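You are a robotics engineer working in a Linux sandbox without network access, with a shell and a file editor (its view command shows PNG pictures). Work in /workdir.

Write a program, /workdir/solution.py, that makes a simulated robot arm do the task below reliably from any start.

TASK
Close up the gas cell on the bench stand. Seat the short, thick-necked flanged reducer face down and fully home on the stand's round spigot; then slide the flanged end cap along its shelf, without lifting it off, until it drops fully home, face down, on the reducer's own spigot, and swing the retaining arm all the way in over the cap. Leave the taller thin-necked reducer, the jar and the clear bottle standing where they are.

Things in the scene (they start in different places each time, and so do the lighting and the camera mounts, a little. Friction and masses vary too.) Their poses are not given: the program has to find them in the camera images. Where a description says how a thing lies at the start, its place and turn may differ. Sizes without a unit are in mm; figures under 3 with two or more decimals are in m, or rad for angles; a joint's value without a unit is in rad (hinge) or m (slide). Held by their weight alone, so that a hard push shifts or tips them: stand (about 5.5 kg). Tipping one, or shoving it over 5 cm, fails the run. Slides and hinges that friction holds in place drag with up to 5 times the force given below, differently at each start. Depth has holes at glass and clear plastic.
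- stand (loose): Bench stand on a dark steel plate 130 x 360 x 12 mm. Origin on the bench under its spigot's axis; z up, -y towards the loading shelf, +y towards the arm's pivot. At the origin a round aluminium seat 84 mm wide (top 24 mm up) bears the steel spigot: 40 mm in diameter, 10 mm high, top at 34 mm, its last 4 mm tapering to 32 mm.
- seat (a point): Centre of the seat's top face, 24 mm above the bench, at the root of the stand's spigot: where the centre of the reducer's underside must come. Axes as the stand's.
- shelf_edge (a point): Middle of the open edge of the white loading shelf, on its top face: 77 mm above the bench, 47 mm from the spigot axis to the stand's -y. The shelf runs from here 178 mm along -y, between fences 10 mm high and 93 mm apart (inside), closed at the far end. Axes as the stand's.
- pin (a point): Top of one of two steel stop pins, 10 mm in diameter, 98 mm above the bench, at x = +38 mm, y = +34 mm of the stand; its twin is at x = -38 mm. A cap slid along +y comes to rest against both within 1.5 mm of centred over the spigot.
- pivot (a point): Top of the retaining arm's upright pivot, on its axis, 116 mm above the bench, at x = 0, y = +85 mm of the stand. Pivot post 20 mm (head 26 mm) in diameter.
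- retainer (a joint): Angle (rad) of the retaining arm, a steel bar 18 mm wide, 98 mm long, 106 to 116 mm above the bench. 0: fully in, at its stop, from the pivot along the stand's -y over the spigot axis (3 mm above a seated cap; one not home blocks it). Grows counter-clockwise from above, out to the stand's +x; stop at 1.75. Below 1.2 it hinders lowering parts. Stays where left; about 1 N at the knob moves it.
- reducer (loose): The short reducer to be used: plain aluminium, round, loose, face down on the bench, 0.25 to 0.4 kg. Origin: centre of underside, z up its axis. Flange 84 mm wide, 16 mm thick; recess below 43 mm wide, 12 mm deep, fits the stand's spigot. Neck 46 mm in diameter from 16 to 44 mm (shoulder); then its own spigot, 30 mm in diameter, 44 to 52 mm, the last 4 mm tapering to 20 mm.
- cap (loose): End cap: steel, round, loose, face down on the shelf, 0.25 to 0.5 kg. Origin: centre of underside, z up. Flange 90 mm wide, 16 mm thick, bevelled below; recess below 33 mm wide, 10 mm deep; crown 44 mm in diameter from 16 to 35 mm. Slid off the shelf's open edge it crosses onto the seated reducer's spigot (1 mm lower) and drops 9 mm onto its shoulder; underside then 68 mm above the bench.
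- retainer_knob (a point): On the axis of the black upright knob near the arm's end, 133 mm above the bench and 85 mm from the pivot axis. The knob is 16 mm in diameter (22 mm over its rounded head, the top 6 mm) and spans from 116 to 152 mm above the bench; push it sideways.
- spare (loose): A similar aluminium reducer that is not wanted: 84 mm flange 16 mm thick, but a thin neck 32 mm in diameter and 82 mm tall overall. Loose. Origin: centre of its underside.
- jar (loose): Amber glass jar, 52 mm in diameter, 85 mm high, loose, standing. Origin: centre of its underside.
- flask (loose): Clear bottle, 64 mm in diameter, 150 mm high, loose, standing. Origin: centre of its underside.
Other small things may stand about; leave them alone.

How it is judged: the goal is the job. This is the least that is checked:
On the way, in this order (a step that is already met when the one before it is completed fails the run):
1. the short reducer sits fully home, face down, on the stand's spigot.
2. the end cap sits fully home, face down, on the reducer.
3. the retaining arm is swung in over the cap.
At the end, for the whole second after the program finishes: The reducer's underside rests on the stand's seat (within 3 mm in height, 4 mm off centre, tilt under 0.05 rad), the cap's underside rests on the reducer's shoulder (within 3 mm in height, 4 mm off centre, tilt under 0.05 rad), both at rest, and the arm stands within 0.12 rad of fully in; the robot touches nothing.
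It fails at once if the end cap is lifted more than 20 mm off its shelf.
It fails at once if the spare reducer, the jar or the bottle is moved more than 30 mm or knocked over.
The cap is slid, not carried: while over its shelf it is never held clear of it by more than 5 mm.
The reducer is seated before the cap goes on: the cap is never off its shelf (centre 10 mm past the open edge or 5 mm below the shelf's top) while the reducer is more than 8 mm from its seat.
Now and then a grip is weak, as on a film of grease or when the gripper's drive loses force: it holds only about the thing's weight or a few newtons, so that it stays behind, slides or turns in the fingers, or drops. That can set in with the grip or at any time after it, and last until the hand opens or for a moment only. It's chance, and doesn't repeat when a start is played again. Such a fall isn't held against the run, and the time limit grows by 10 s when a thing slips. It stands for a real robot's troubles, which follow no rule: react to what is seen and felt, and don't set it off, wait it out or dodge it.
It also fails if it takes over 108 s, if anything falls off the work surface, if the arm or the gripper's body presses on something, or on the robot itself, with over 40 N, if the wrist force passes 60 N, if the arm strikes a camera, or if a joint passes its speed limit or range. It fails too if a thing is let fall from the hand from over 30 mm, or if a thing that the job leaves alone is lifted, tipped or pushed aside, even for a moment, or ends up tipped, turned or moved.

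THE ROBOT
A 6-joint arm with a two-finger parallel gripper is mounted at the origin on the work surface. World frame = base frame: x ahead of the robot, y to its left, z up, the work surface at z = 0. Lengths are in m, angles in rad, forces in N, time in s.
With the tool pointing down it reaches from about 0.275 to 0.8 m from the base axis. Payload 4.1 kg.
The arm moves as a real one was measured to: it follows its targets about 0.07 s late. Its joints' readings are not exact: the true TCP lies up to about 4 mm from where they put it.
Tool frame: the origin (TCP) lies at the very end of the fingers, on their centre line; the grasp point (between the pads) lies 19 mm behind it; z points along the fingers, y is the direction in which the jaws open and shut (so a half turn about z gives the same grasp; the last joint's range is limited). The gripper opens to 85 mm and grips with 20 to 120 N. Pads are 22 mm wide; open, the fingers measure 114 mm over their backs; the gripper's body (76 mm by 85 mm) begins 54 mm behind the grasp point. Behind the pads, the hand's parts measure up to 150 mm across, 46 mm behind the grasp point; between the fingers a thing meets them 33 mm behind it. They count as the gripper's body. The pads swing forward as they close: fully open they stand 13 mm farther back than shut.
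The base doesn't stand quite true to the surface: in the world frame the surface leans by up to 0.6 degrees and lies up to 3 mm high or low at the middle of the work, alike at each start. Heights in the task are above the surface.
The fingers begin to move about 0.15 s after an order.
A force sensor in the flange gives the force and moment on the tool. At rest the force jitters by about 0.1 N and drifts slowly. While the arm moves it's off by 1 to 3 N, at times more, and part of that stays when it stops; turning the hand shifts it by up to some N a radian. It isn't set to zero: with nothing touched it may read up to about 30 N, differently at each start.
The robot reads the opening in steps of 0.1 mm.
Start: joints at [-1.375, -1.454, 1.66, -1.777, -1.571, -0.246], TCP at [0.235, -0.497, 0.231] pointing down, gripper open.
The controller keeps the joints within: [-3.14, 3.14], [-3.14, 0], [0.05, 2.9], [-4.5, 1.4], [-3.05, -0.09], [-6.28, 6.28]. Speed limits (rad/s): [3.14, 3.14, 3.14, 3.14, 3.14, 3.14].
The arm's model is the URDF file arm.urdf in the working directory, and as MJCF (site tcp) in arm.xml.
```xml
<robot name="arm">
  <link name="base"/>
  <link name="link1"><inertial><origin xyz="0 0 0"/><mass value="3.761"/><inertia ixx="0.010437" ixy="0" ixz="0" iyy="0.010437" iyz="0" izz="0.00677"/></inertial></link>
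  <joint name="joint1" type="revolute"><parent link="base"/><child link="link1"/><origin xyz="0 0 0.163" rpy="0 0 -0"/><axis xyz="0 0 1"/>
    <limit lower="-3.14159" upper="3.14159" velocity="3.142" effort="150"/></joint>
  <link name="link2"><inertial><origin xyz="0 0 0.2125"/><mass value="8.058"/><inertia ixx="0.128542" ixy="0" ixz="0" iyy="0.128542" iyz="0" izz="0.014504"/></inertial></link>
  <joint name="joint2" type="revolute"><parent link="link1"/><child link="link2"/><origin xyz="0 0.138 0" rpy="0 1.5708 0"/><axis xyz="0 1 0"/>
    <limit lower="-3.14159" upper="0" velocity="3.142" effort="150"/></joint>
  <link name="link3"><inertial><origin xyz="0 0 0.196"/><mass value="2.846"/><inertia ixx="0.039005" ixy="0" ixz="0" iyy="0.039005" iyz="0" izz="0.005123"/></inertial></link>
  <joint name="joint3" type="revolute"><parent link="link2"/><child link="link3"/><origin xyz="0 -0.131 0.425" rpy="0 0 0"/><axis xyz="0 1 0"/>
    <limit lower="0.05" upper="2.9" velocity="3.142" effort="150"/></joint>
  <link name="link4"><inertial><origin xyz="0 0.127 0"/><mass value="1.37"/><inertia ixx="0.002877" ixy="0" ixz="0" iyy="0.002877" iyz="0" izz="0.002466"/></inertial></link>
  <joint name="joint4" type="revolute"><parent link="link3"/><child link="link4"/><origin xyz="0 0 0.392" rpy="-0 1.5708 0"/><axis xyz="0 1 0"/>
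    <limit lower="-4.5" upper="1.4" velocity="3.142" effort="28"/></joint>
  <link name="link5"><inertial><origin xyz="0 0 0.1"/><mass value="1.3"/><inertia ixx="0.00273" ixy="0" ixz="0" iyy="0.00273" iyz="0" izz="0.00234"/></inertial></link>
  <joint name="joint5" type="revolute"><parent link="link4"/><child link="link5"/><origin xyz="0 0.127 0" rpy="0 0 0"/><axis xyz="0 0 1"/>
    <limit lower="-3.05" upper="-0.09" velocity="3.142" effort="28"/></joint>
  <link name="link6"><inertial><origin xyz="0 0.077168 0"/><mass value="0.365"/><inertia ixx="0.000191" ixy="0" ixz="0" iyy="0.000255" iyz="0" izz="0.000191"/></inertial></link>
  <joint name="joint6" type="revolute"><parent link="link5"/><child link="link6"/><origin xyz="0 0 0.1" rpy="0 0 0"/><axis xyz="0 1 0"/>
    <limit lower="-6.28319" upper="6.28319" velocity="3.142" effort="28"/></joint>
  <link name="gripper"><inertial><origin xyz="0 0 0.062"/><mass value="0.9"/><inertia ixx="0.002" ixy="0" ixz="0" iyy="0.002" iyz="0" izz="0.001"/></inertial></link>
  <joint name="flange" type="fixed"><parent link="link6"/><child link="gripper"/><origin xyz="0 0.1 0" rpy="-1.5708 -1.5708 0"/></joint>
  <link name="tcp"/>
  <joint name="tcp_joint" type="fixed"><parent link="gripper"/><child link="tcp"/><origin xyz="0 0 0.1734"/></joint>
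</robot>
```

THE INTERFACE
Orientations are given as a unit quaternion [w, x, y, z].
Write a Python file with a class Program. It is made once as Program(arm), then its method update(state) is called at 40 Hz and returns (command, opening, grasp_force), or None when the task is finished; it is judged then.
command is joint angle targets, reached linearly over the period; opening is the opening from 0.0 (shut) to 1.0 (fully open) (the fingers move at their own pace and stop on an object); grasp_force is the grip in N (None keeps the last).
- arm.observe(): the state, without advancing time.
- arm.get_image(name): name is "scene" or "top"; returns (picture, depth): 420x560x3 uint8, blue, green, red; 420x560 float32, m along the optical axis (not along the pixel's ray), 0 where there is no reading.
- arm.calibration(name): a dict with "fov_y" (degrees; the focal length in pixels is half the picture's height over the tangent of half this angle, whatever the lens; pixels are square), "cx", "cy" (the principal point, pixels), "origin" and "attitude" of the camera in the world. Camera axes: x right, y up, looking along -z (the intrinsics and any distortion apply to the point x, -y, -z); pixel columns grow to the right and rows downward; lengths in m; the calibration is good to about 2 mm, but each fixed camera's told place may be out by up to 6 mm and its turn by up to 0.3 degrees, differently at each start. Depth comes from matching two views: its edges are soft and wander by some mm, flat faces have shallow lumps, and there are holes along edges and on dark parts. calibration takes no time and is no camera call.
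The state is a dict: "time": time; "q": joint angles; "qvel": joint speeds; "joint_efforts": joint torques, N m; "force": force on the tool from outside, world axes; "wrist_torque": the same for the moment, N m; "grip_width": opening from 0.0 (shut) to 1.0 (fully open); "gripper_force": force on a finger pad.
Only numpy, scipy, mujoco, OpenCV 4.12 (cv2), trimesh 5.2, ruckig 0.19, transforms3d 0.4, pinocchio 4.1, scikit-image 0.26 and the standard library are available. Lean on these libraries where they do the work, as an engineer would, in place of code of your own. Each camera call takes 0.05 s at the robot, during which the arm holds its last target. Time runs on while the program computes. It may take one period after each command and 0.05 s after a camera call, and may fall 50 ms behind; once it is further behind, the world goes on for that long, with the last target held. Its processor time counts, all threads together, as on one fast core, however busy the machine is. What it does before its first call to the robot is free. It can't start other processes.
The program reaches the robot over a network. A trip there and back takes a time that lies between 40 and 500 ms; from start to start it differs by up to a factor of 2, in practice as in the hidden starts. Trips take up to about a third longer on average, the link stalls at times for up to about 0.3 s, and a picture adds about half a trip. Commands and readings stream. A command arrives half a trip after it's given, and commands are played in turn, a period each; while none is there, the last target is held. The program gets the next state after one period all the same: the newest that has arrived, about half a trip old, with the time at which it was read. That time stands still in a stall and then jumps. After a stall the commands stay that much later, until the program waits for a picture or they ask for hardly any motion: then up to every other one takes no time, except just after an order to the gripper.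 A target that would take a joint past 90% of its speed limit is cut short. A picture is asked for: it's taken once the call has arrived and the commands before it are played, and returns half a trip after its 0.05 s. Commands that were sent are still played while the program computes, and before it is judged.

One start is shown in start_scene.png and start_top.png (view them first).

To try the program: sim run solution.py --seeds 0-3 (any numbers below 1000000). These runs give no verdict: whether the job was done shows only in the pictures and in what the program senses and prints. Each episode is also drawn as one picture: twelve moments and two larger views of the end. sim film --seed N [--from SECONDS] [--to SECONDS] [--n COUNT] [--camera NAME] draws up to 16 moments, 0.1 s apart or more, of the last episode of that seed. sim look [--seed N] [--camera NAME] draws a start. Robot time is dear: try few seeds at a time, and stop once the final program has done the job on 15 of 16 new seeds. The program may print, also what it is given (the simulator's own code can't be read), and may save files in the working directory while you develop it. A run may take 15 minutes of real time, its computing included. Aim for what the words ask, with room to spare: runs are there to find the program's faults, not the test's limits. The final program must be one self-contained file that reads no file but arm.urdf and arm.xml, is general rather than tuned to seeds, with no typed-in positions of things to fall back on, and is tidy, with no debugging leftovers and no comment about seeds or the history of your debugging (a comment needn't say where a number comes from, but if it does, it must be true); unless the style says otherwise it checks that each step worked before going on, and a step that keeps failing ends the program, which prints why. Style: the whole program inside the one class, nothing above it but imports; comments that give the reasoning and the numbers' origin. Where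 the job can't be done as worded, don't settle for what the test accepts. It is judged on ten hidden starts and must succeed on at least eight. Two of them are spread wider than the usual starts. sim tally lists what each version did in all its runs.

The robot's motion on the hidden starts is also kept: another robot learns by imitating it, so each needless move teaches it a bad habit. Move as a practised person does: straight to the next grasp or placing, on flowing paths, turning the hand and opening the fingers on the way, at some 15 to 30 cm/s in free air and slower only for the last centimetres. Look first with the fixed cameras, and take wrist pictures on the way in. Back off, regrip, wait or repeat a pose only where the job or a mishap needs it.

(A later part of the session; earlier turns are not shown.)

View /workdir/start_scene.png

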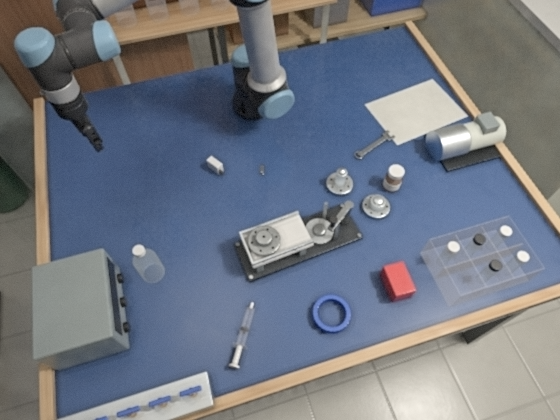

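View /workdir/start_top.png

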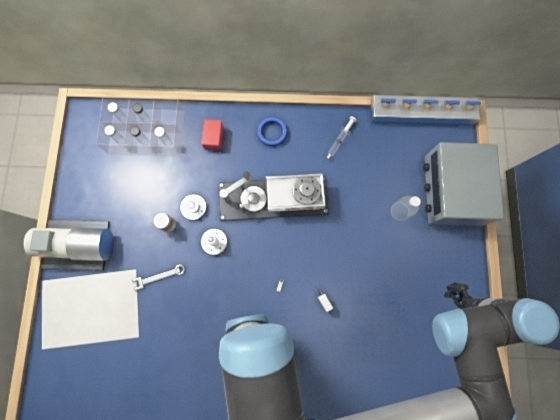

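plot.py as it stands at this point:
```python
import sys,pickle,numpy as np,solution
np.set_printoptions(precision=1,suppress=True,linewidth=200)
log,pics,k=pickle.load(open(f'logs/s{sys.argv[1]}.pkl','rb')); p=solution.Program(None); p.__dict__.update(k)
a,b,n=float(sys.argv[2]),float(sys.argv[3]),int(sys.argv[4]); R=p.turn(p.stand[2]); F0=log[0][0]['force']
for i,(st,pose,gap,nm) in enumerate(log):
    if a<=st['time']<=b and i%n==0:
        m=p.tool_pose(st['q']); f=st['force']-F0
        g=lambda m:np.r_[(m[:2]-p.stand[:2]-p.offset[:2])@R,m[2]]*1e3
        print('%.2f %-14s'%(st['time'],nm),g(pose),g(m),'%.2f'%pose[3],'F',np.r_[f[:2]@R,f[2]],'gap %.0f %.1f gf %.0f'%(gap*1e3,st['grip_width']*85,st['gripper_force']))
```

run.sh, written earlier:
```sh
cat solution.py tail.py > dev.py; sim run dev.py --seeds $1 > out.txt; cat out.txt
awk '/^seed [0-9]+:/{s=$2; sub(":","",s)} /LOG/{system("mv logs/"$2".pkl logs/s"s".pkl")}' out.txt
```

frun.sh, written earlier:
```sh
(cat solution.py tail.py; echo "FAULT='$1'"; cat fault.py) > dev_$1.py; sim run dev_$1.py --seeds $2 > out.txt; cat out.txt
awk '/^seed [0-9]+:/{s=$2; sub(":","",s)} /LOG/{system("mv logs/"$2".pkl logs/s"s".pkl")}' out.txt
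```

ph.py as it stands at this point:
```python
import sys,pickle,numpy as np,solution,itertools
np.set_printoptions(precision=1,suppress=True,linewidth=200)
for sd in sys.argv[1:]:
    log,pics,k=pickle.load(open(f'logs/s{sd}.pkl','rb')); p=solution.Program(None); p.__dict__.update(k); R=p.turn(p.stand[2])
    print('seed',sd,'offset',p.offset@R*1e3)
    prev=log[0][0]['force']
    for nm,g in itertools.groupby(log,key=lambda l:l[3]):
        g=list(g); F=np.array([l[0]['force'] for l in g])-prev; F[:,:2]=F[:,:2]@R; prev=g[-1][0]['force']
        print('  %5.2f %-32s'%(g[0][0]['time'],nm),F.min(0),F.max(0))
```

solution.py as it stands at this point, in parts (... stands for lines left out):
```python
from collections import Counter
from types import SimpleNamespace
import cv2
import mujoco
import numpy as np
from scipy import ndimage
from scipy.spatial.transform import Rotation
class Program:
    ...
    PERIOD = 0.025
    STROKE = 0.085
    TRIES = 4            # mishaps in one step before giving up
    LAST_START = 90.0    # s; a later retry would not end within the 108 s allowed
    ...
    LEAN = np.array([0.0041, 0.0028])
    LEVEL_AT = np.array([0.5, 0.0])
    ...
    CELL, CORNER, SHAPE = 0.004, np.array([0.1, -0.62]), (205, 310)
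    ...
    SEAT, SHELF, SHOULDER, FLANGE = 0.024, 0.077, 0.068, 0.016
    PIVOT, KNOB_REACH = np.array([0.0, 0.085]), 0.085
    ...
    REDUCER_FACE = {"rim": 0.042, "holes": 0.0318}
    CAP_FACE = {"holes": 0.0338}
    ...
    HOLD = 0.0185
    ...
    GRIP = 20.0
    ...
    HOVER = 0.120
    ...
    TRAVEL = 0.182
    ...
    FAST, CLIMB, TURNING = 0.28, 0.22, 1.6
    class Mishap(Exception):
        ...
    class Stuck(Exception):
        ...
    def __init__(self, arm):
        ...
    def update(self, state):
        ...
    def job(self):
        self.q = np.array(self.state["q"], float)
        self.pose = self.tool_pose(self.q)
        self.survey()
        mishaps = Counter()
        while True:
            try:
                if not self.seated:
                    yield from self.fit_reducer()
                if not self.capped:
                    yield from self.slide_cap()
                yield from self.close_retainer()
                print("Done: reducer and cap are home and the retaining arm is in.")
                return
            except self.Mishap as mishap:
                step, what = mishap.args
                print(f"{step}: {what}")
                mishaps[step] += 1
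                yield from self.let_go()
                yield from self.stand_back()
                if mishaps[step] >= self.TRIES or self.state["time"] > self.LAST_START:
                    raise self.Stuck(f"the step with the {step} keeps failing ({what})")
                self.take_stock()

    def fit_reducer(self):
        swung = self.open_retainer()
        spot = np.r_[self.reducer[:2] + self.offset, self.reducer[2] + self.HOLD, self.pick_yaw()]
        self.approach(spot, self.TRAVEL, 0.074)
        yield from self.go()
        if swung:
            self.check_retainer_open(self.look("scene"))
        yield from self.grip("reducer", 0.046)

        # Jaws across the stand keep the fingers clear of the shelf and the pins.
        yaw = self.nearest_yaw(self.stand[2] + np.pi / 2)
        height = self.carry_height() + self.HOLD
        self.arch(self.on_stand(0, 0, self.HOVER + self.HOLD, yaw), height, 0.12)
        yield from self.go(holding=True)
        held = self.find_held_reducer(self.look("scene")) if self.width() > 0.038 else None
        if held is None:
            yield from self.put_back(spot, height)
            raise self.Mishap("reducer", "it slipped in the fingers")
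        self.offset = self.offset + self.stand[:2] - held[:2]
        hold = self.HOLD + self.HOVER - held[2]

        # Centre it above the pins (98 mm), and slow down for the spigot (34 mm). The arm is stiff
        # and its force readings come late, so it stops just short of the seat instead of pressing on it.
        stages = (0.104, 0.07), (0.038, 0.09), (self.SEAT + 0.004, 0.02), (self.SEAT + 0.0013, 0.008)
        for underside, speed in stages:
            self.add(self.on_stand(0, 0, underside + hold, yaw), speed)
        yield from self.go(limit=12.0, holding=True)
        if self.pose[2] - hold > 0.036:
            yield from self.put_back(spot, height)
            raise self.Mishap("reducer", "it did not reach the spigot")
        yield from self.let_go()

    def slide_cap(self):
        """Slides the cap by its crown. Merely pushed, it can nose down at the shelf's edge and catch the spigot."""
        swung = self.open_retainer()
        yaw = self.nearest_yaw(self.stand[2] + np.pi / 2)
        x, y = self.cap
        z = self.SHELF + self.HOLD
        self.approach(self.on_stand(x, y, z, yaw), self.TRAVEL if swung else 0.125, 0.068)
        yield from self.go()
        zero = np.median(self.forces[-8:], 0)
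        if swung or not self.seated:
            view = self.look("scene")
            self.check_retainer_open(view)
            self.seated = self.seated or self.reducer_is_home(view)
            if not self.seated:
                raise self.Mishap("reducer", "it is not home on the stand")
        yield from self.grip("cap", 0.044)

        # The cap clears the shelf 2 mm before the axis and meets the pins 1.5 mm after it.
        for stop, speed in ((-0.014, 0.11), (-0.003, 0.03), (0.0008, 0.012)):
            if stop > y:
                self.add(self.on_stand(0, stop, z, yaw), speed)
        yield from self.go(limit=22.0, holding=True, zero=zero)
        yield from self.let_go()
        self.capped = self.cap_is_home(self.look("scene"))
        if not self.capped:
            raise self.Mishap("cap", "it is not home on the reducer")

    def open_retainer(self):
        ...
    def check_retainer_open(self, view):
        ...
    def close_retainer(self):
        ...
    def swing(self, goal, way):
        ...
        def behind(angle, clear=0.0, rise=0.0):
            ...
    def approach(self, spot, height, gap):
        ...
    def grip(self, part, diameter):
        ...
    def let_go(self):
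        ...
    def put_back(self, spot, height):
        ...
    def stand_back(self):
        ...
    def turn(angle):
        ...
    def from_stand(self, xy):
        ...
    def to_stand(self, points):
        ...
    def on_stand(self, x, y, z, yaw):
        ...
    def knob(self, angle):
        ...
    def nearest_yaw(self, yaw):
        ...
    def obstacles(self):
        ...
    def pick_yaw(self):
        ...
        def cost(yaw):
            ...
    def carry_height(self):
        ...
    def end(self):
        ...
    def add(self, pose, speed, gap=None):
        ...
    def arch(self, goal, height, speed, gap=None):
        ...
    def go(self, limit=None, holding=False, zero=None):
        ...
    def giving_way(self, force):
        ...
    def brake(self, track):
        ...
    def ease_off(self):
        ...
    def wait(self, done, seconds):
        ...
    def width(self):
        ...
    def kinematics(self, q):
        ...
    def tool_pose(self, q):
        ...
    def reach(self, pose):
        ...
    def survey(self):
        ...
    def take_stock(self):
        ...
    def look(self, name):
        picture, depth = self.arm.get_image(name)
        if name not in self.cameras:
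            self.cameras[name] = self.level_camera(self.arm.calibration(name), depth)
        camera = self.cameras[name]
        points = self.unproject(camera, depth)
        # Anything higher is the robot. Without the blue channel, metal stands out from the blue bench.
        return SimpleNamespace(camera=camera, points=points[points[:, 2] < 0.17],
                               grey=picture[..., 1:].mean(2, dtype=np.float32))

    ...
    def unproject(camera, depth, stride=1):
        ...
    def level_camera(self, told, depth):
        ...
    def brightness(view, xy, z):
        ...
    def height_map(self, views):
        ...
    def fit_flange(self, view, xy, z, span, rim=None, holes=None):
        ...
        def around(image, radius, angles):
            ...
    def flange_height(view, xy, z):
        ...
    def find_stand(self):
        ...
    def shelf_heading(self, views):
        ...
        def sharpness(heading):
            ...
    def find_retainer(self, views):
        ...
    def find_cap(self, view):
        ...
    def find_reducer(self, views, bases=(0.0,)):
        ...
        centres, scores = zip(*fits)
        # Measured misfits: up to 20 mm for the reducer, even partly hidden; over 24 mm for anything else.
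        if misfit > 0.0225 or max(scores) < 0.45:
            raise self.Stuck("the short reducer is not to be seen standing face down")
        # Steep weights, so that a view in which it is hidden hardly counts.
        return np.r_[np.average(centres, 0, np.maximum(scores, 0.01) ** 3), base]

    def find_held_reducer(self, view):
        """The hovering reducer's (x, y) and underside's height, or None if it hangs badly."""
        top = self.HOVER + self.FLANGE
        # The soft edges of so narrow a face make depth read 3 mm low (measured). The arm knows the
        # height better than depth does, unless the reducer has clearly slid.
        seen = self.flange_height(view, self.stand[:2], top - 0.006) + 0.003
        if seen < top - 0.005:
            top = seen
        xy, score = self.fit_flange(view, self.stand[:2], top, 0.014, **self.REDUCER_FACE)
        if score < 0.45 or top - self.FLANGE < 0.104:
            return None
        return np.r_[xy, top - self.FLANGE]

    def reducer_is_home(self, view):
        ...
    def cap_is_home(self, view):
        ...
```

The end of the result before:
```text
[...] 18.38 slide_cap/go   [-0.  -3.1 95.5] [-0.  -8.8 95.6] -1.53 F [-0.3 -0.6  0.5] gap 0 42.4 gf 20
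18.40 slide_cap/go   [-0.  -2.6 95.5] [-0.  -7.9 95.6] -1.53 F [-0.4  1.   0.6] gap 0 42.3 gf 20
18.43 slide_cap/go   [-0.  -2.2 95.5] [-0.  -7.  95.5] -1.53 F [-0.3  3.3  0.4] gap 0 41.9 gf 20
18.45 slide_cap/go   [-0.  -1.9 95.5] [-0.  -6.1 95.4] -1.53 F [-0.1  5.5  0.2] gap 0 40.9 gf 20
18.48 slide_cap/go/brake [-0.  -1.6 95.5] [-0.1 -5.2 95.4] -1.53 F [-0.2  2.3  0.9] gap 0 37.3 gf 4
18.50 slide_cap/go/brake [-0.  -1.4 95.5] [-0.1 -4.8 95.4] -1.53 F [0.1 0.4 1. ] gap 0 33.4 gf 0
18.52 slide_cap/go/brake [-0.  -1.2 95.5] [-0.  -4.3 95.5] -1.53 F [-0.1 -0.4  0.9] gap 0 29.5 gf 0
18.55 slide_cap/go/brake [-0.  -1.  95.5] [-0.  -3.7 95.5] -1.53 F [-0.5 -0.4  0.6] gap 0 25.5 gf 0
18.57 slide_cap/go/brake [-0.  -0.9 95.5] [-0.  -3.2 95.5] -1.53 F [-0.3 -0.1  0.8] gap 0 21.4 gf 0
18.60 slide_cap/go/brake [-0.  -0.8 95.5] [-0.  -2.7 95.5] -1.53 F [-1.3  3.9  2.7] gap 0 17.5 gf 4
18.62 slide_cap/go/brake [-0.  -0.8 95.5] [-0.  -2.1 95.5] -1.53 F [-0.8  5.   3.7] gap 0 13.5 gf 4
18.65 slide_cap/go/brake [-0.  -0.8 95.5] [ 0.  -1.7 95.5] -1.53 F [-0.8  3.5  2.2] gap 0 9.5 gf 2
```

```bash
cd /workdir; cat > v11.py <<'E'
import pickle,numpy as np,solution,sys,cv2
from types import SimpleNamespace as NS
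np.set_printoptions(precision=1,suppress=True,linewidth=220)
log,pics,k=pickle.load(open('logs/s113.pkl','rb')); p=solution.Program(None); p.__dict__.update(k); p.seated=True; ims=[]
print(k['offset']@p.turn(p.stand[2])*1e3)
for i in range(5,len(pics)-1):
    n,_,(im,d),cal,pose=pics[i]; p.arm=NS(get_image=lambda n:(im,d)); v=p.look(n)
    xy=p.to_stand(v.points[(v.points[:,2]>.102)&(v.points[:,2]<.125)]); cr=xy[(abs(xy[:,0])<.025)&(xy[:,1]>-.22)&(xy[:,1]<.025)]
    c=p.find_cap(v); print(i,len(cr),np.median(cr,0)*1e3,c*1e3,p.fit_flange(v,p.from_stand(c),.093,.002,**p.CAP_FACE)[1],p.to_stand(pose[:2]-p.offset)*1e3)
    X,Y=np.mgrid[.06:-.06:-.0004,.05:-.08:-.0004]; g=cv2.cvtColor(p.brightness(v,p.from_stand(np.dstack([X,Y])),.093).astype(np.uint8),cv2.COLOR_GRAY2BGR)
    cv2.circle(g,(int((.05-c[1])/.0004),int((.06-c[0])/.0004)),112,(0,0,255)); ims.append(g)
cv2.imwrite('a.png',np.hstack(ims))
E
python3 v11.py; python3 plot.py 113 21.6 23 2 | cut -c1-130
```

View /workdir/a.png

```text
[ 0.4 -1.5]
5 108 [  2.9 -21.3] [ -0.8 -15.3] 0.57201177 [-0.   0.8]
6 176 [  2.3 -16.5] [  0.  -15.5] 0.86522967 [-69.5   9.5]
7 197 [  4.1 -28.9] [ -1.1 -31.8] 0.70014626 [-0.  -0.8]
8 166 [  1.2 -31. ] [ -0.5 -31.5] 0.82235366 [-69.5   7.7]
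9 34 [  1.2 -14.4] [ 5.  -2.6] 0.6092454 [-0.   0.8]
21.62 slide_cap/grip/wait [ -0.5 -31.5  95.5] [ -0.5 -31.5  95.4] -1.53 F [-0.1  0.4  0.4] gap 0 58.6 gf 0
21.67 slide_cap/grip/wait [ -0.5 -31.5  95.5] [ -0.5 -31.5  95.5] -1.53 F [-0.4  0.7  0.5] gap 0 51.3 gf 0
21.72 slide_cap/grip/wait [ -0.5 -31.5  95.5] [ -0.5 -31.5  95.5] -1.53 F [0.8 0.4 1.8] gap 0 43.8 gf 3
21.77 slide_cap/go   [ -0.5 -31.4  95.5] [ -0.3 -31.5  95.7] -1.53 F [0.1 1.7 3.7] gap 0 42.6 gf 20
21.82 slide_cap/go   [ -0.5 -30.6  95.5] [ -0.3 -31.5  95.7] -1.53 F [0.1 1.5 3.5] gap 0 42.6 gf 20
21.87 slide_cap/go   [ -0.4 -28.7  95.5] [ -0.3 -31.5  95.7] -1.53 F [0.2 1.7 3.3] gap 0 42.6 gf 20
21.92 slide_cap/go   [ -0.3 -25.2  95.5] [ -0.3 -31.5  95.7] -1.53 F [0.3 1.4 3.3] gap 0 42.6 gf 20
21.97 slide_cap/go   [ -0.2 -20.9  95.5] [ -0.3 -31.4  95.7] -1.53 F [ 1.  -0.8  2.1] gap 0 42.6 gf 20
22.02 slide_cap/go   [ -0.1 -16.7  95.5] [ -0.4 -31.   95.7] -1.53 F [-0.5 -3.5  1.2] gap 0 42.6 gf 20
22.07 slide_cap/go   [ -0.  -13.6  95.5] [ -0.4 -29.3  95.7] -1.53 F [ 0.6 -3.2  0.9] gap 0 42.6 gf 20
22.12 slide_cap/go   [ -0.  -11.4  95.5] [ -0.4 -26.1  95.6] -1.53 F [-0.1 -4.  -0.4] gap 0 42.6 gf 20
22.17 slide_cap/go   [-0.  -9.8 95.5] [ -0.3 -21.9  95.5] -1.53 F [-0.  -2.4 -1.9] gap 0 42.6 gf 20
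22.22 slide_cap/go   [ 0.  -8.3 95.5] [ -0.2 -17.7  95.5] -1.53 F [-0.5 -0.7 -1.5] gap 0 42.6 gf 21
22.27 slide_cap/go   [-0.  -6.8 95.4] [ -0.1 -14.3  95.4] -1.53 F [-0.1 -1.  -2.5] gap 0 42.6 gf 21
22.32 slide_cap/go   [-0.  -5.3 95.4] [ -0.1 -11.9  95.4] -1.53 F [ 0.2 -1.6 -1.4] gap 0 42.6 gf 21
22.37 slide_cap/go   [-0.  -4.  95.4] [ -0.1 -10.1  95.4] -1.53 F [ 0.4 -2.4 -1.6] gap 0 42.6 gf 21
22.42 slide_cap/go   [ 0.  -3.  95.4] [-0.1 -8.5 95.4] -1.53 F [ 0.4 -1.7 -2.5] gap 0 42.6 gf 21
22.47 slide_cap/go   [ 0.  -2.2 95.4] [-0.1 -7.  95.3] -1.53 F [ 0.3 -1.7 -2.1] gap 0 42.6 gf 21
22.52 slide_cap/go   [-0.  -1.5 95.3] [-0.1 -5.5 95.2] -1.53 F [ 0.7 -1.3 -3.7] gap 0 42.6 gf 21
22.57 slide_cap/go   [-0.  -0.9 95.3] [-0.2 -4.1 95.1] -1.53 F [ 0.4 -0.8 -3.2] gap 0 42.6 gf 21
22.62 slide_cap/go   [-0.  -0.3 95.3] [-0.2 -3.  95.1] -1.53 F [ 0.7 -0.2 -3.7] gap 0 42.6 gf 21
22.67 slide_cap/go   [-0.   0.2 95.3] [-0.2 -2.1 95.1] -1.53 F [ 0.7 -0.1 -3.8] gap 0 42.6 gf 21
22.72 slide_cap/go   [-0.   0.5 95.2] [-0.2 -1.4 95. ] -1.53 F [ 1.  -0.4 -4. ] gap 0 42.6 gf 21
22.77 slide_cap/go   [-0.   0.7 95.2] [-0.2 -0.8 95. ] -1.53 F [ 0.8  0.1 -4.4] gap 0 42.6 gf 21
22.81 slide_cap/go   [-0.   0.8 95.2] [-0.2 -0.3 95. ] -1.53 F [ 0.5 -0.4 -3.7] gap 0 42.6 gf 21
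22.87 slide_cap/go   [-0.   0.8 95.2] [-0.2  0.3 94.9] -1.53 F [ 0.7 -0.3 -3.6] gap 0 42.6 gf 21
22.92 slide_cap/let_go/wait [-0.   0.8 95.2] [-0.2  0.6 94.9] -1.53 F [ 0.3 -0.2 -3.8] gap 68 42.6 gf 21
22.97 slide_cap/let_go/wait [-0.   0.8 95.2] [-0.2  0.8 94.9] -1.53 F [ 0.2  0.1 -3.8] gap 68 42.6 gf 21
```

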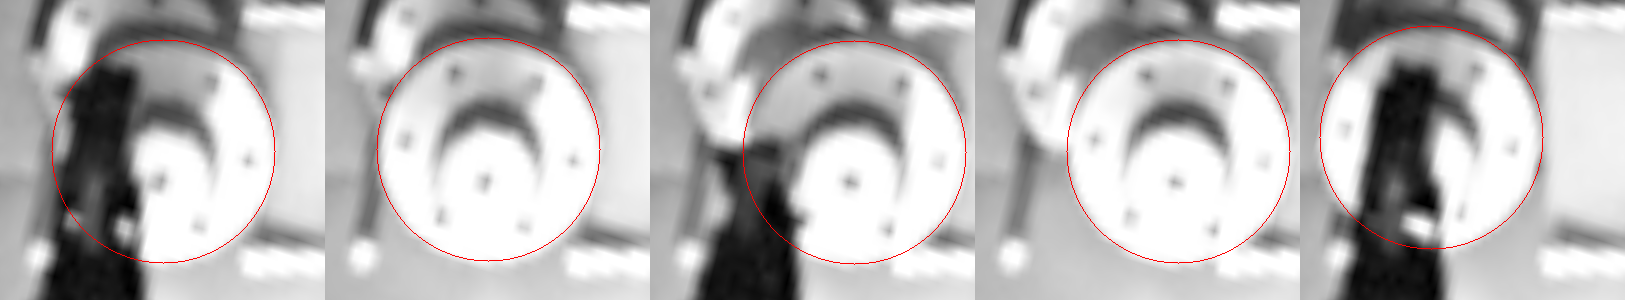

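```bash
cd /workdir; cat > v12.py <<'E'
import pickle,numpy as np,solution,sys,cv2
from types import SimpleNamespace as NS
np.set_printoptions(precision=1,suppress=True,linewidth=220)
rows=[]
for sd in (113,0,1,6,30,33):
    log,pics,k=pickle.load(open(f'logs/s{sd}.pkl','rb')); p=solution.Program(None); p.__dict__.update(k)
    n,_,(im,d),cal,pose=[x for x in pics if abs(x[4][2]-.1385)<.001][0]; c=p.cameras[n]; P=p.unproject(c,d)-pose[:3]
    w=c.origin[:2]-pose[:2]; w/=np.linalg.norm(w); Q=np.c_[P[:,:2]@np.array([w,[-w[1],w[0]]]).T,P[:,2]]; Q=Q[(abs(Q[:,:2])<.08).all(1)&(Q[:,2]>0)&(Q[:,2]<.3)]
    g=np.zeros((600,280,3),np.uint8); col=cv2.applyColorMap(np.clip(Q[:,0]*1e3*3+70,0,255).astype(np.uint8)[:,None],cv2.COLORMAP_TURBO)[:,0]
    for q,cc in zip(Q,col): cv2.circle(g,(int(140+q[1]*2000),int(600-q[2]*2000)),2,tuple(map(int,cc)),-1)
    cv2.line(g,(140,0),(140,600),(255,255,255))
    for z in range(50,300,50): cv2.putText(g,str(z),(0,600-2*z),0,.4,(255,255,255))
    h=np.zeros((280,280,3),np.uint8)
    for q in Q[(Q[:,2]>.13)&(Q[:,2]<.2)]: cv2.circle(h,(int(140+q[1]*2000),int(140+q[0]*2000)),1,(0,255,int((q[2]-.13)*3600)),-1)
    cv2.circle(h,(140,140),75,(255,255,255))
    rows.append(np.vstack([g,h]))
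cv2.imwrite('a.png',np.hstack(rows))
E
python3 v12.py
```

View /workdir/a.png

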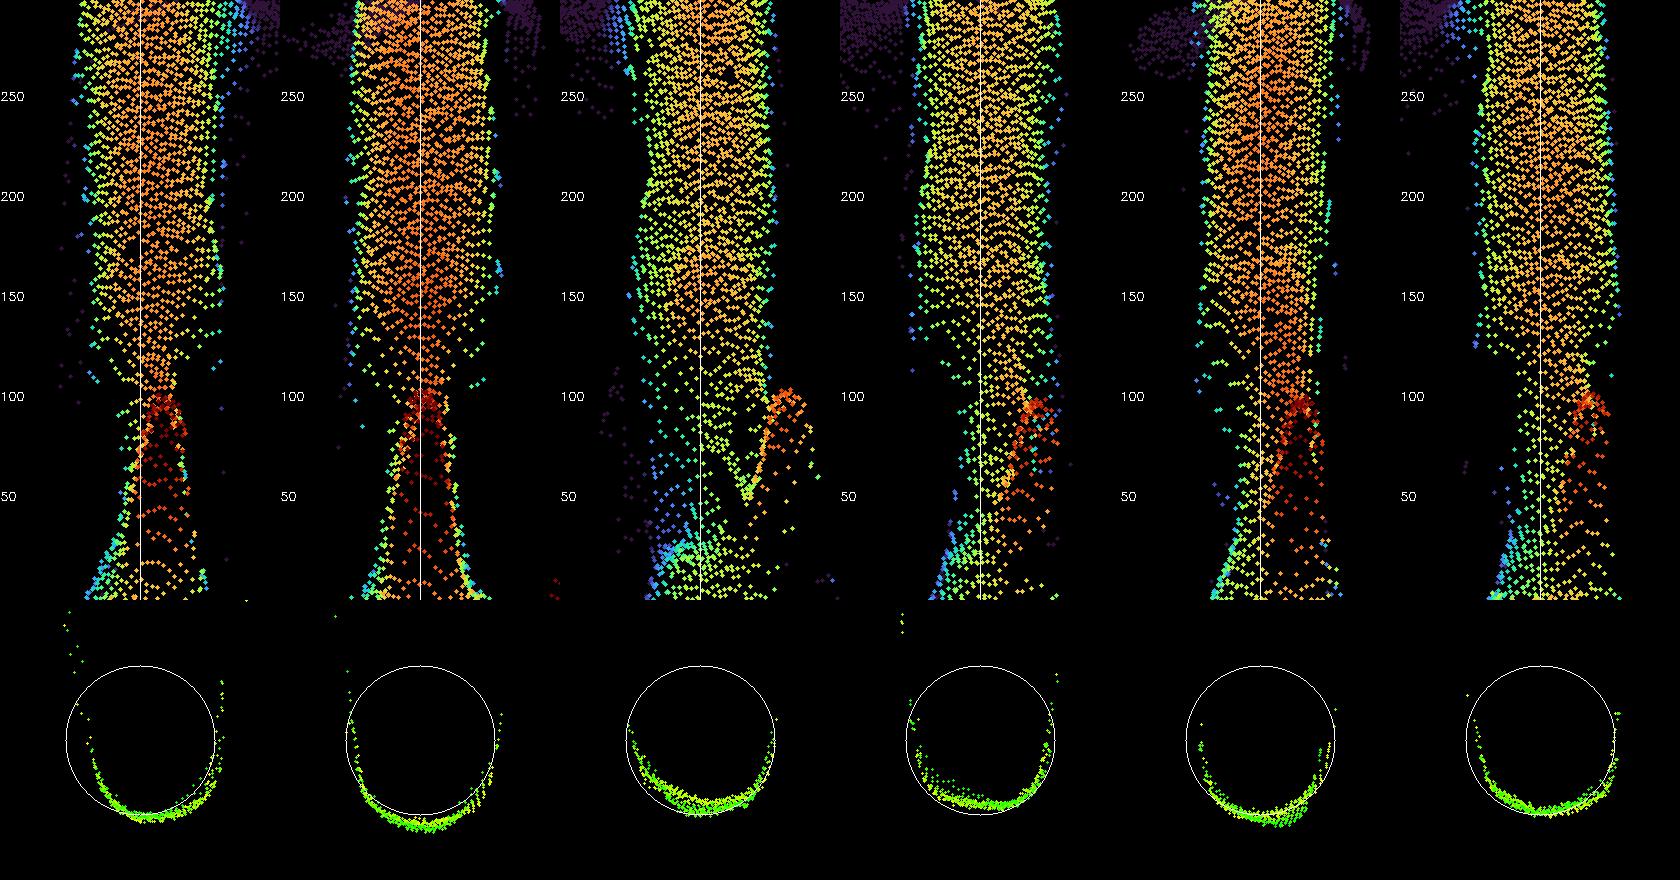

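```bash
cd /workdir; cat > v13.py <<'E'
import pickle,numpy as np,solution,sys,cv2
from types import SimpleNamespace as NS
np.set_printoptions(precision=1,suppress=True,linewidth=220)
def wrist(p,c,d,pose):
    P=p.unproject(c,d)-pose[:3]; P=P[(P[:,2]>.16)&(P[:,2]<.26)&(np.linalg.norm(P[:,:2],axis=1)<.055)]
    if len(P)<50: return np.full(2,np.nan),len(P)
    w=c.origin[:2]-pose[:2]; w/=np.linalg.norm(w)
    return P[:,:2].mean(0)-0.0255*w,len(P)
A=[]
for sd in list(range(12))+[20,22,23,24]+list(range(30,38))+[113]:
    log,pics,k=pickle.load(open(f'logs/s{sd}.pkl','rb')); p=solution.Program(None); p.__dict__.update(k); R=p.turn(p.stand[2])
    f=lambda x:wrist(p,p.cameras[x[0]],x[2][1],x[4])
    h=[x for x in pics if abs(x[4][2]-.1385)<.001][-1]; cp=[x for x in pics if abs(x[4][2]-.0955)<.002]
    r=[f(pics[0]),f(pics[1]),f(pics[2]),f(h),f(cp[0]),f(cp[-1])]
    print(sd,*['%s %4d|'%(x[0]*1e3,x[1]) for x in r],'reducer',-p.offset*1e3); A.append([x[0] for x in r]+[-p.offset])
A=np.array(A)*1e3; print('sd',np.nanstd(A,0).ravel(),'mean',np.nanmean(A,0).ravel()); D=A-A[:,3:4]; print('vs hover',np.nanmean(D,0).ravel(),np.nanstd(D,0).ravel())
E
python3 v13.py
```

```text
0 [32.8 -4.6]   99| [12.4  3. ] 1075| [ 7.  -3.1]  662| [9.  0.4]  797| [9.8 3.4]  708| [ 8.8 -0.3]  721| reducer [3.7 1.4]
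1 [29.6  0.6]   67| [5.1 3.9] 1158| [-0.5  3.6]  623| [3.7 1.7]  807| [2.9 1.9]  633| [2.  0.6]  724| reducer [-4.   2.1]
2 [27.4 -0.7]   58| [12.7  5.9] 1089| [6.6 0.1]  653| [6.8 1.5]  734| [5.8 2.8]  669| [5.7 0.2]  605| reducer [ 2.6 -1. ]
3 [26.1 -4.5]   92| [12.3  3.5] 1151| [ 4.8 -0.1]  597| [ 4.2 -0.9]  742| [7.1 2.9]  694| [7.2 1.8]  690| reducer [1.5 1.5]
4 [24.  -1.5]   54| [7.  1.7] 1147| [-0.2 -0.3]  581| [ 3.2 -0.1]  767| [3.1 1. ]  719| [2.4 2.4]  713| reducer [-2.4  2.4]
5 [25.5 -3.7]   86| [12.1  2.2] 1172| [ 1.7 -3.5]  618| [ 4.7 -0.8]  698| [6.2 3.4]  719| [ 4.3 -1. ]  610| reducer [0.4 3. ]
6 [29.1 -2.4]  126| [9.3 3.9] 1090| [1.4 1.2]  757| [1.4 1.2]  757| [5.  4.2]  625| [3.8 3. ]  705| reducer [-4.  4.]
7 [28.8 -4.2]   71| [7.5 4.4] 1238| [-0.8  0.7]  639| [ 2.9 -0.8]  827| [3.3 4.8]  776| [2.4 0.2]  694| reducer [-1.5  1.5]
8 [27.   2.5]  109| [7.  1.2] 1102| [ 4.7 -0.7]  609| [6.3 0.8]  740| [7.1 0.8]  748| [ 6.3 -0. ]  720| reducer [ 0.2 -0. ]
9 [24.6 -1.7]   83| [7.4 2.7] 1114| [1.3 3.8]  612| [5.2 4.2]  803| [4.9 3.9]  685| [4.3 4.4]  679| reducer [1.  0.2]
10 [24.  -3.1]  107| [8.4 3.9] 1105| [ 1.7 -2.5]  591| [4.5 1.3]  743| [5.5 1.9]  666| [4.4 0.4]  642| reducer [-0.3  3.1]
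11 [22.7 -5.9]   82| [7.2 3.2] 1133| [-0.4 -2.4]  564| [ 2.5 -1. ]  698| [2.5 2.2]  670| [ 3.2 -0.8]  540| reducer [-1.2  1.4]
20 [29.5 -3.4]  109| [9.8 5.3] 1026| [ 3.5 -1.2]  525| [7.5 2.4]  731| [6.5 0.5]  747| [7.7 1.5]  649| reducer [2.  1.5]
22 [20.8  1.4]   58| [10.7  7.3] 1054| [ 2.7 -2.1]  602| [ 4.5 -1.1]  742| [2.5 2.1]  681| [ 3.7 -0.1]  669| reducer [-0.   0.5]
23 [26.5 -3.8]   84| [6.7 2.9] 1127| [ 0.9 -2.2]  673| [ 4.8 -0.4]  739| [3.1 1.9]  703| [ 3.1 -1.7]  744| reducer [-0.5  1. ]
24 [24.3 -1.8]  132| [7.1 8.8] 1122| [3.2 2.4]  641| [4.1 7.5]  695| [4.5 8.1]  689| [3.6 7.4]  752| reducer [-1.5  2.5]
30 [21.6 -3.6]   95| [8.5 5.2] 1112| [4.4 1.1]  649| [6.8 0.3]  725| [6.3 2.6]  734| [6.2 2.6]  707| reducer [0.5 1.5]
31 [25.3 -7.8]   88| [13.2  1.3] 1146| [ 2.7 -4.6]  613| [ 5.6 -1.4]  777| [7.  2.4]  696| [ 4.8 -2. ]  658| reducer [ 1. -0.]
32 [26.1 -0.9]  107| [8.1 7.1] 1125| [0.2 0.2]  617| [2.3 3. ]  751| [3.9 4. ]  583| [2.2 3.3]  725| reducer [-1.  -0.5]
33 [24.  -5.5]  120| [4.8 2.1] 1050| [1.7 1.4]  573| [4.8 1.4]  799| [4.  1.3]  686| [4.7 0.7]  667| reducer [-2.5  1.5]
34 [25.3 -3.7]   77| [10.   2.4] 1119| [ 0.2 -3.1]  610| [3.  0.5]  729| [5.  2.7]  686| [3.5 0.6]  648| reducer [-0.5  2. ]
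35 [30.9 -2.4]  128| [11.9  0.8] 1067| [ 4.  -5.7]  607| [ 7.7 -1.4]  691| [7.8 1.5]  692| [7.3 1.8]  634| reducer [1.5 2. ]
36 [25.5 -0.5]  109| [6.1 6. ] 1153| [ 0.6 -1.1]  644| [4.8 1.8]  796| [4.8 2. ]  783| [4.3 3.1]  703| reducer [1.  2.5]
37 [22.2 -5.9]  100| [9.6 6.5] 1027| [8.2 3.6]  496| [8.4 5.6]  746| [9.1 4. ]  680| [5.6 4.1]  672| reducer [ 2.5 -0. ]
113 [24.3 -1. ]   68| [8.1 4.8]  977| [3.1 2. ]  558| [4.7 6.8]  743| [4.9 3. ]  729| [4.7 4.8]  640| reducer [-0.5  1.5]
sd [2.9 2.4 2.4 2.1 2.4 2.5 1.9 2.4 1.9 1.5 1.8 2.2 1.9 1.2] mean [25.9 -2.7  8.9  4.   2.5 -0.5  4.9  1.3  5.3  2.8  4.7  1.5 -0.1  1.4]
vs hover [21.  -4.   4.   2.7 -2.4 -1.8  0.   0.   0.4  1.5 -0.3  0.2 -5.   0.1] [3.1 3.  2.4 2.1 1.4 1.9 0.  0.  1.3 2.1 1.1 1.4 1.2 2.8]
```

```bash
cd /workdir; python3 - <<'E'
s=open('solution.py').read()
def rep(a,b):
    global s
    assert s.count(a)==1,(a,s.count(a)); s=s.replace(a,b)
rep("""        held = self.find_held_reducer(self.look("scene")) if self.width() > 0.038 else None
""","""        view = self.look("scene") if self.width() > 0.038 else None
        held = self.find_held_reducer(view) if view else None
""")
rep("""            self.add(self.on_stand(0, 0, underside + hold, yaw), speed)
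""","""            self.add(self.on_stand(0, 0, underside + hold, yaw), speed)
        # The jaws centre the reducer only across the stand. Along it, the hand's own place is needed
        # from here on, or the cap's crown could end up at the pads' edge and squeeze out.
        along = self.turn(self.stand[2])[:, 1]
        self.offset = self.offset + along * (along @ (self.wrist_offset(view) - self.offset))
""")
rep("""        if not self.seated:
            # It may have landed""","""        if not self.seated:
            self.offset = self.wrist_offset(view)
            # It may have landed""")
rep("""points=points[points[:, 2] < 0.17],
""","""points=points[points[:, 2] < 0.17], robot=points[points[:, 2] >= 0.17],
""")
rep("""    def find_held_reducer(""","""    def wrist_offset(self, view):
        \"\"\"The hand's target less its place as the scene camera sees it, from the round wrist above it.\"\"\"
        points = view.robot - self.pose[:3]
        wrist = points[(abs(points[:, 2] - 0.21) < 0.05) & (np.linalg.norm(points[:, :2], axis=1) < 0.055), :2]
        if len(wrist) < 200:
            return self.offset
        # The middle of the side that is seen lies 30 mm from the axis towards the camera (measured).
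        towards = view.camera.origin[:2] - self.pose[:2]
        return 0.030 * towards / np.linalg.norm(towards) - wrist.mean(0)

    def find_held_reducer(""")
open('solution.py','w').write(s)
E
awk 'length>120' solution.py; bash frun.sh capshort 113; python3 v11.py; cp a.png b.png; bash frun.sh stay 24; python3 ph.py 113 24 | grep -e seed -e grip
```

View /workdir/b.png

```text
seed 113: ran (25.35 s, 0.14 s of it while the program computed)
  peaks (forces smoothed over 0.04 s; joint_speed as a share of its limit): {'wrist_N': 10.11, 'joint_speed': 0.47}
  printed:
    cap: it is not home on the reducer
    Done: reducer and cap are home and the retaining arm is in.
    LOG 7362
seed 113 drawn, picture: /workdir/pics/film_60_113.png
1 run
[ 0.4 -5.8]
5 69 [  5.1 -24.2] [ -0.5 -12.2] 0.49825415 [-0.   0.8]
6 187 [  1.8 -13.5] [  0. -13.] 0.8239854 [-69.5   9.1]
7 25 [ 12.2 -16.1] [  0.1 -12.6] 0.38925457 [-0.   0.8]
seed 24: ran (27.52 s, 0.26 s of it while the program computed)
  peaks (forces smoothed over 0.04 s; joint_speed as a share of its limit): {'wrist_N': 9.03, 'joint_speed': 0.36}
  printed:
    reducer: it slipped in the fingers
    Done: reducer and cap are home and the retaining arm is in.
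    LOG 67981
seed 24 drawn, picture: /workdir/pics/film_61_24.png
1 run
seed 113 offset [ 0.4 -5.8]
   5.36 fit_reducer/grip/wait            [-0.3 -1.2 -0.3] [ 4.7 -0.   6.1]
  12.09 slide_cap/grip/wait              [-0.6 -0.1  0. ] [-0.   0.2  0.4]
  17.57 slide_cap/grip/wait              [-1.1 -0.3 -0.2] [1.  0.6 2. ]
seed 24 offset [ 1.2 -6.1]
   7.06 fit_reducer/grip/wait            [ 0.5 -2.7 -0.6] [ 9.6 -0.4  5.7]
  11.21 fit_reducer/grip/wait            [-0.7 -1.7 -1.1] [9.3 0.1 6.7]
  18.53 slide_cap/grip/wait              [-0.4 -0.3 -0.7] [ 0.9  0.4 -0.2]
```

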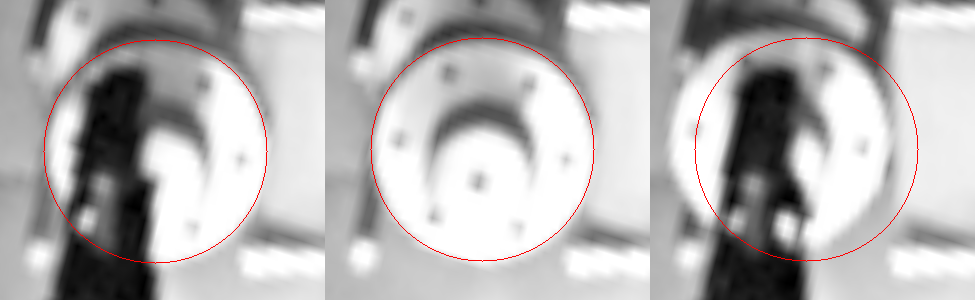

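```bash
cd /workdir; sim run solution.py --seeds 200-215 | grep -v -e drawn -e printed | sed 's/  peaks.*{/  {/'; python3 - <<'E'
import cv2,glob,numpy as np
ims=[]
for s in range(200,216):
    im=cv2.imread(glob.glob(f'pics/film_*_{s}.png')[0])[675:,600:][130:370,130:500].copy()
    im=cv2.resize(im,None,fx=1.35,fy=1.35,interpolation=cv2.INTER_CUBIC); cv2.putText(im,str(s),(3,18),0,.6,(0,255,255),2); ims.append(im)
cv2.imwrite('a.png',np.vstack([np.hstack(ims[i:i+4]) for i in range(0,16,4)]))
E
sim tally | tail -2
```

View /workdir/a.png

```text
seed 200: ran (22.12 s, 0.21 s of it while the program computed)
  {'wrist_N': 7.76, 'joint_speed': 0.36}
    Done: reducer and cap are home and the retaining arm is in.
seed 201: ran (23.41 s, 0.19 s of it while the program computed)
  {'wrist_N': 5.72, 'joint_speed': 0.35}
    Done: reducer and cap are home and the retaining arm is in.
seed 202: ran (21.26 s, 0.2 s of it while the program computed)
  {'wrist_N': 7.93, 'joint_speed': 0.47}
    Done: reducer and cap are home and the retaining arm is in.
seed 203: ran (20.61 s, 0.13 s of it while the program computed)
  {'wrist_N': 12.27, 'joint_speed': 0.35}
    Done: reducer and cap are home and the retaining arm is in.
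seed 204: ran (21.54 s, 0.13 s of it while the program computed)
  {'wrist_N': 10.51, 'joint_speed': 0.38}
    Done: reducer and cap are home and the retaining arm is in.
seed 205: ran (22.15 s, 0.15 s of it while the program computed)
  {'wrist_N': 7.63, 'joint_speed': 0.36}
    Done: reducer and cap are home and the retaining arm is in.
seed 206: ran (20.2 s, 0.24 s of it while the program computed)
  {'wrist_N': 13.4, 'joint_speed': 0.36}
    Done: reducer and cap are home and the retaining arm is in.
seed 207: ran (21.67 s, 0.19 s of it while the program computed)
  {'wrist_N': 11.31, 'joint_speed': 0.35}
    Done: reducer and cap are home and the retaining arm is in.
seed 208: ran (21.31 s, 0.17 s of it while the program computed)
  {'wrist_N': 5.75, 'joint_speed': 0.35}
    Done: reducer and cap are home and the retaining arm is in.
seed 209: ran (21.07 s, 0.15 s of it while the program computed)
  {'wrist_N': 8.85, 'joint_speed': 0.35}
    Done: reducer and cap are home and the retaining arm is in.
seed 210: ran (23.55 s, 0.11 s of it while the program computed)
  {'wrist_N': 6.74, 'joint_speed': 0.36}
    Done: reducer and cap are home and the retaining arm is in.
seed 211: ran (21.67 s, 0.12 s of it while the program computed)
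  {'wrist_N': 8.87, 'joint_speed': 0.4}
    Done: reducer and cap are home and the retaining arm is in.
seed 212: ran (23.45 s, 0.09 s of it while the program computed)
  {'wrist_N': 9.88, 'joint_speed': 0.35}
    Done: reducer and cap are home and the retaining arm is in.
seed 213: ran (21.78 s, 0.11 s of it while the program computed)
  {'wrist_N': 10.52, 'joint_speed': 0.4}
    Done: reducer and cap are home and the retaining arm is in.
seed 214: ran (23.46 s, 0.16 s of it while the program computed)
  {'wrist_N': 12.31, 'joint_speed': 0.39}
    Done: reducer and cap are home and the retaining arm is in.
seed 215: ran (22.21 s, 0.14 s of it while the program computed)
  {'wrist_N': 8.8, 'joint_speed': 0.36}
    Done: reducer and cap are home and the retaining arm is in.
16 run
version 17, dev_stay.py: 1 runs, on seeds 24; peak wrist force 9 N, highest fall 4 mm, largest shift of a thing to be left alone 0 mm
version 18, solution.py as it stands: 16 runs, on seeds 200-215; peak wrist force 13 N, highest fall 4 mm, largest shift of a thing to be left alone 0 mm
```

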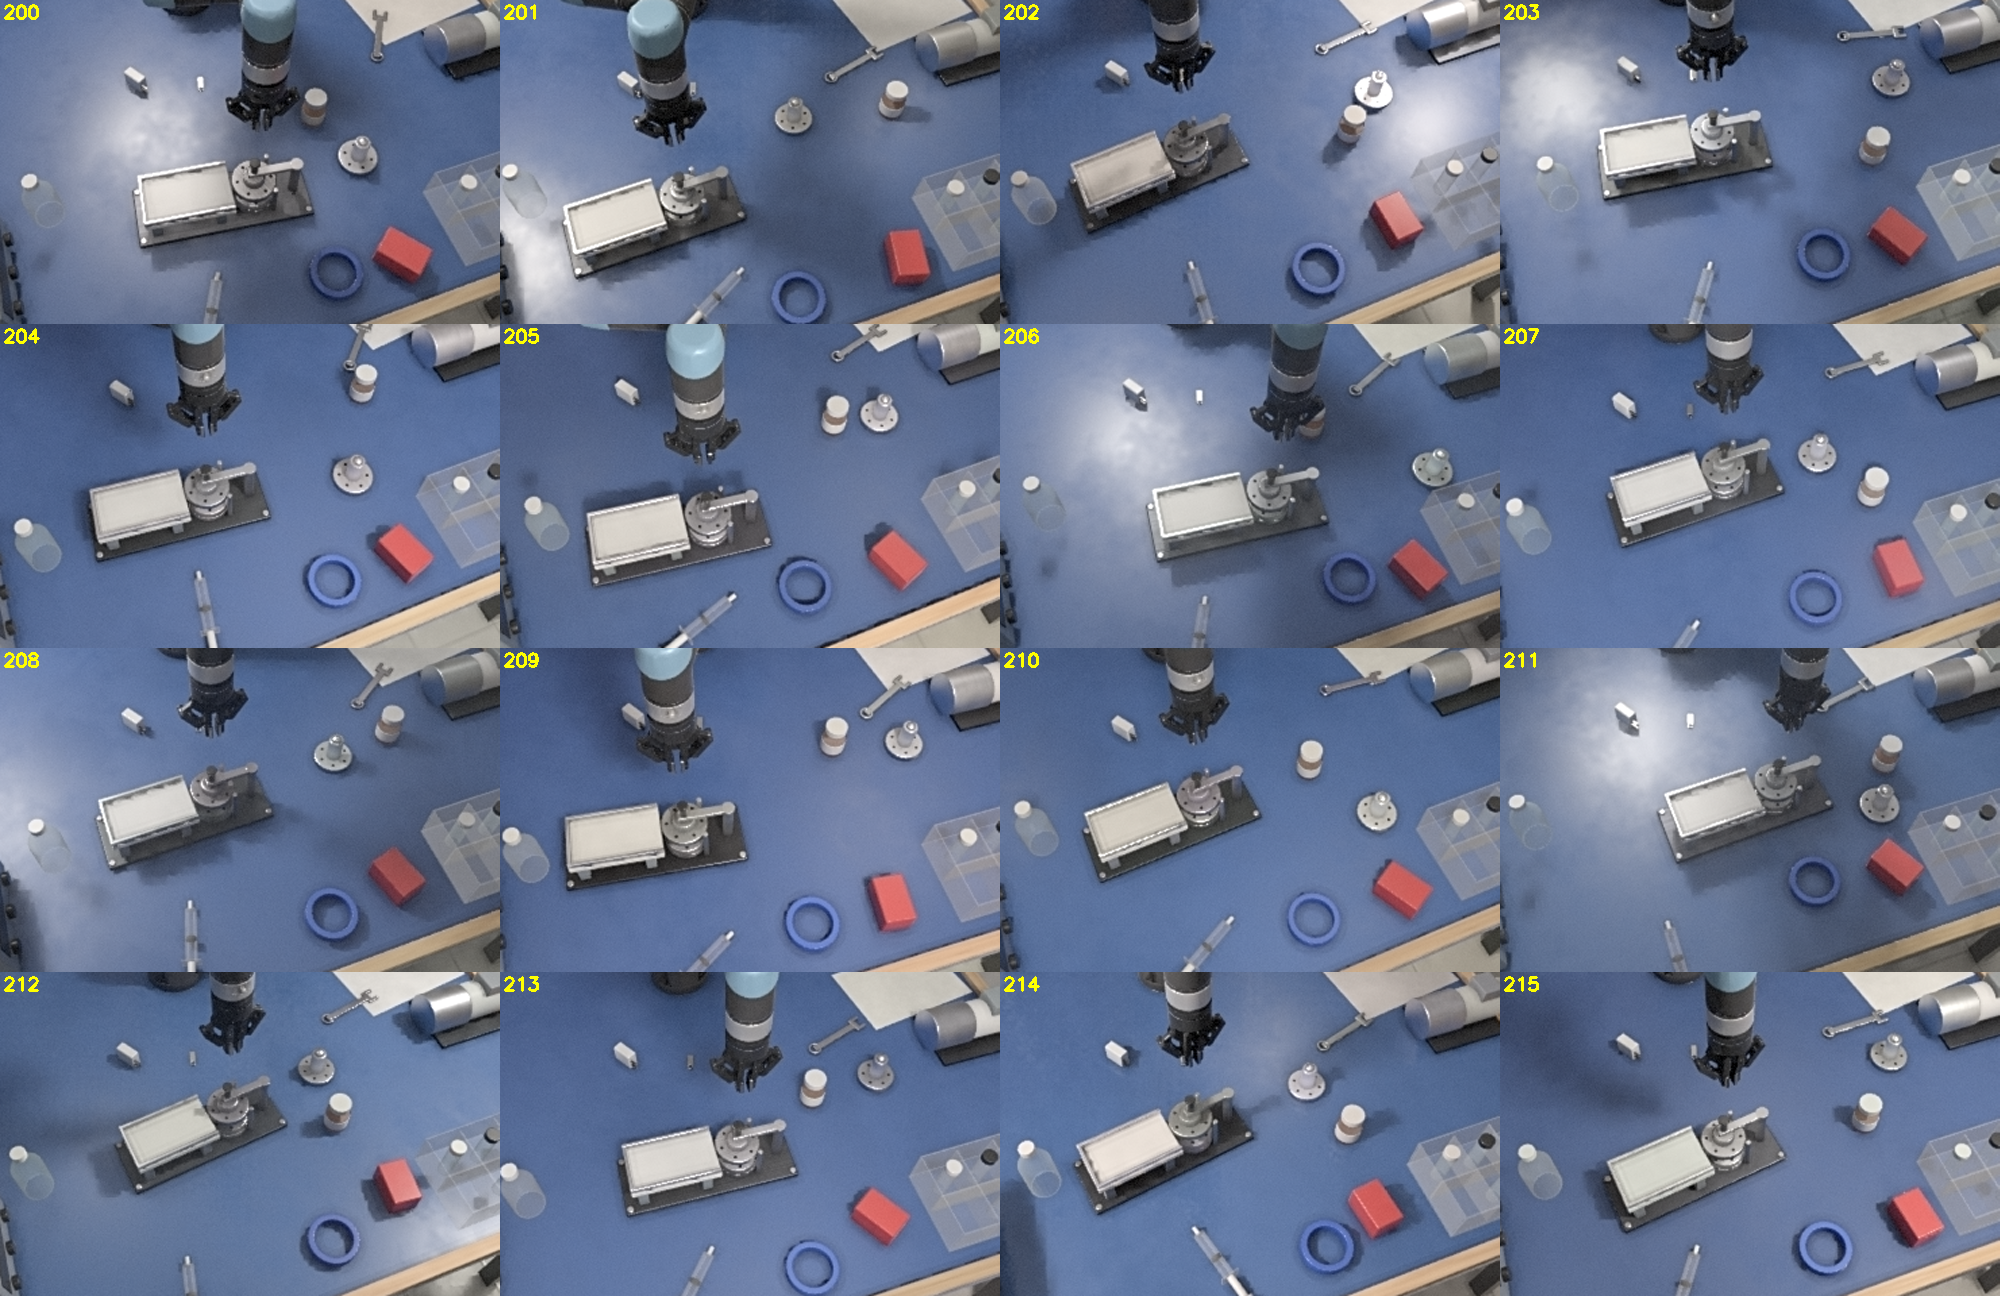

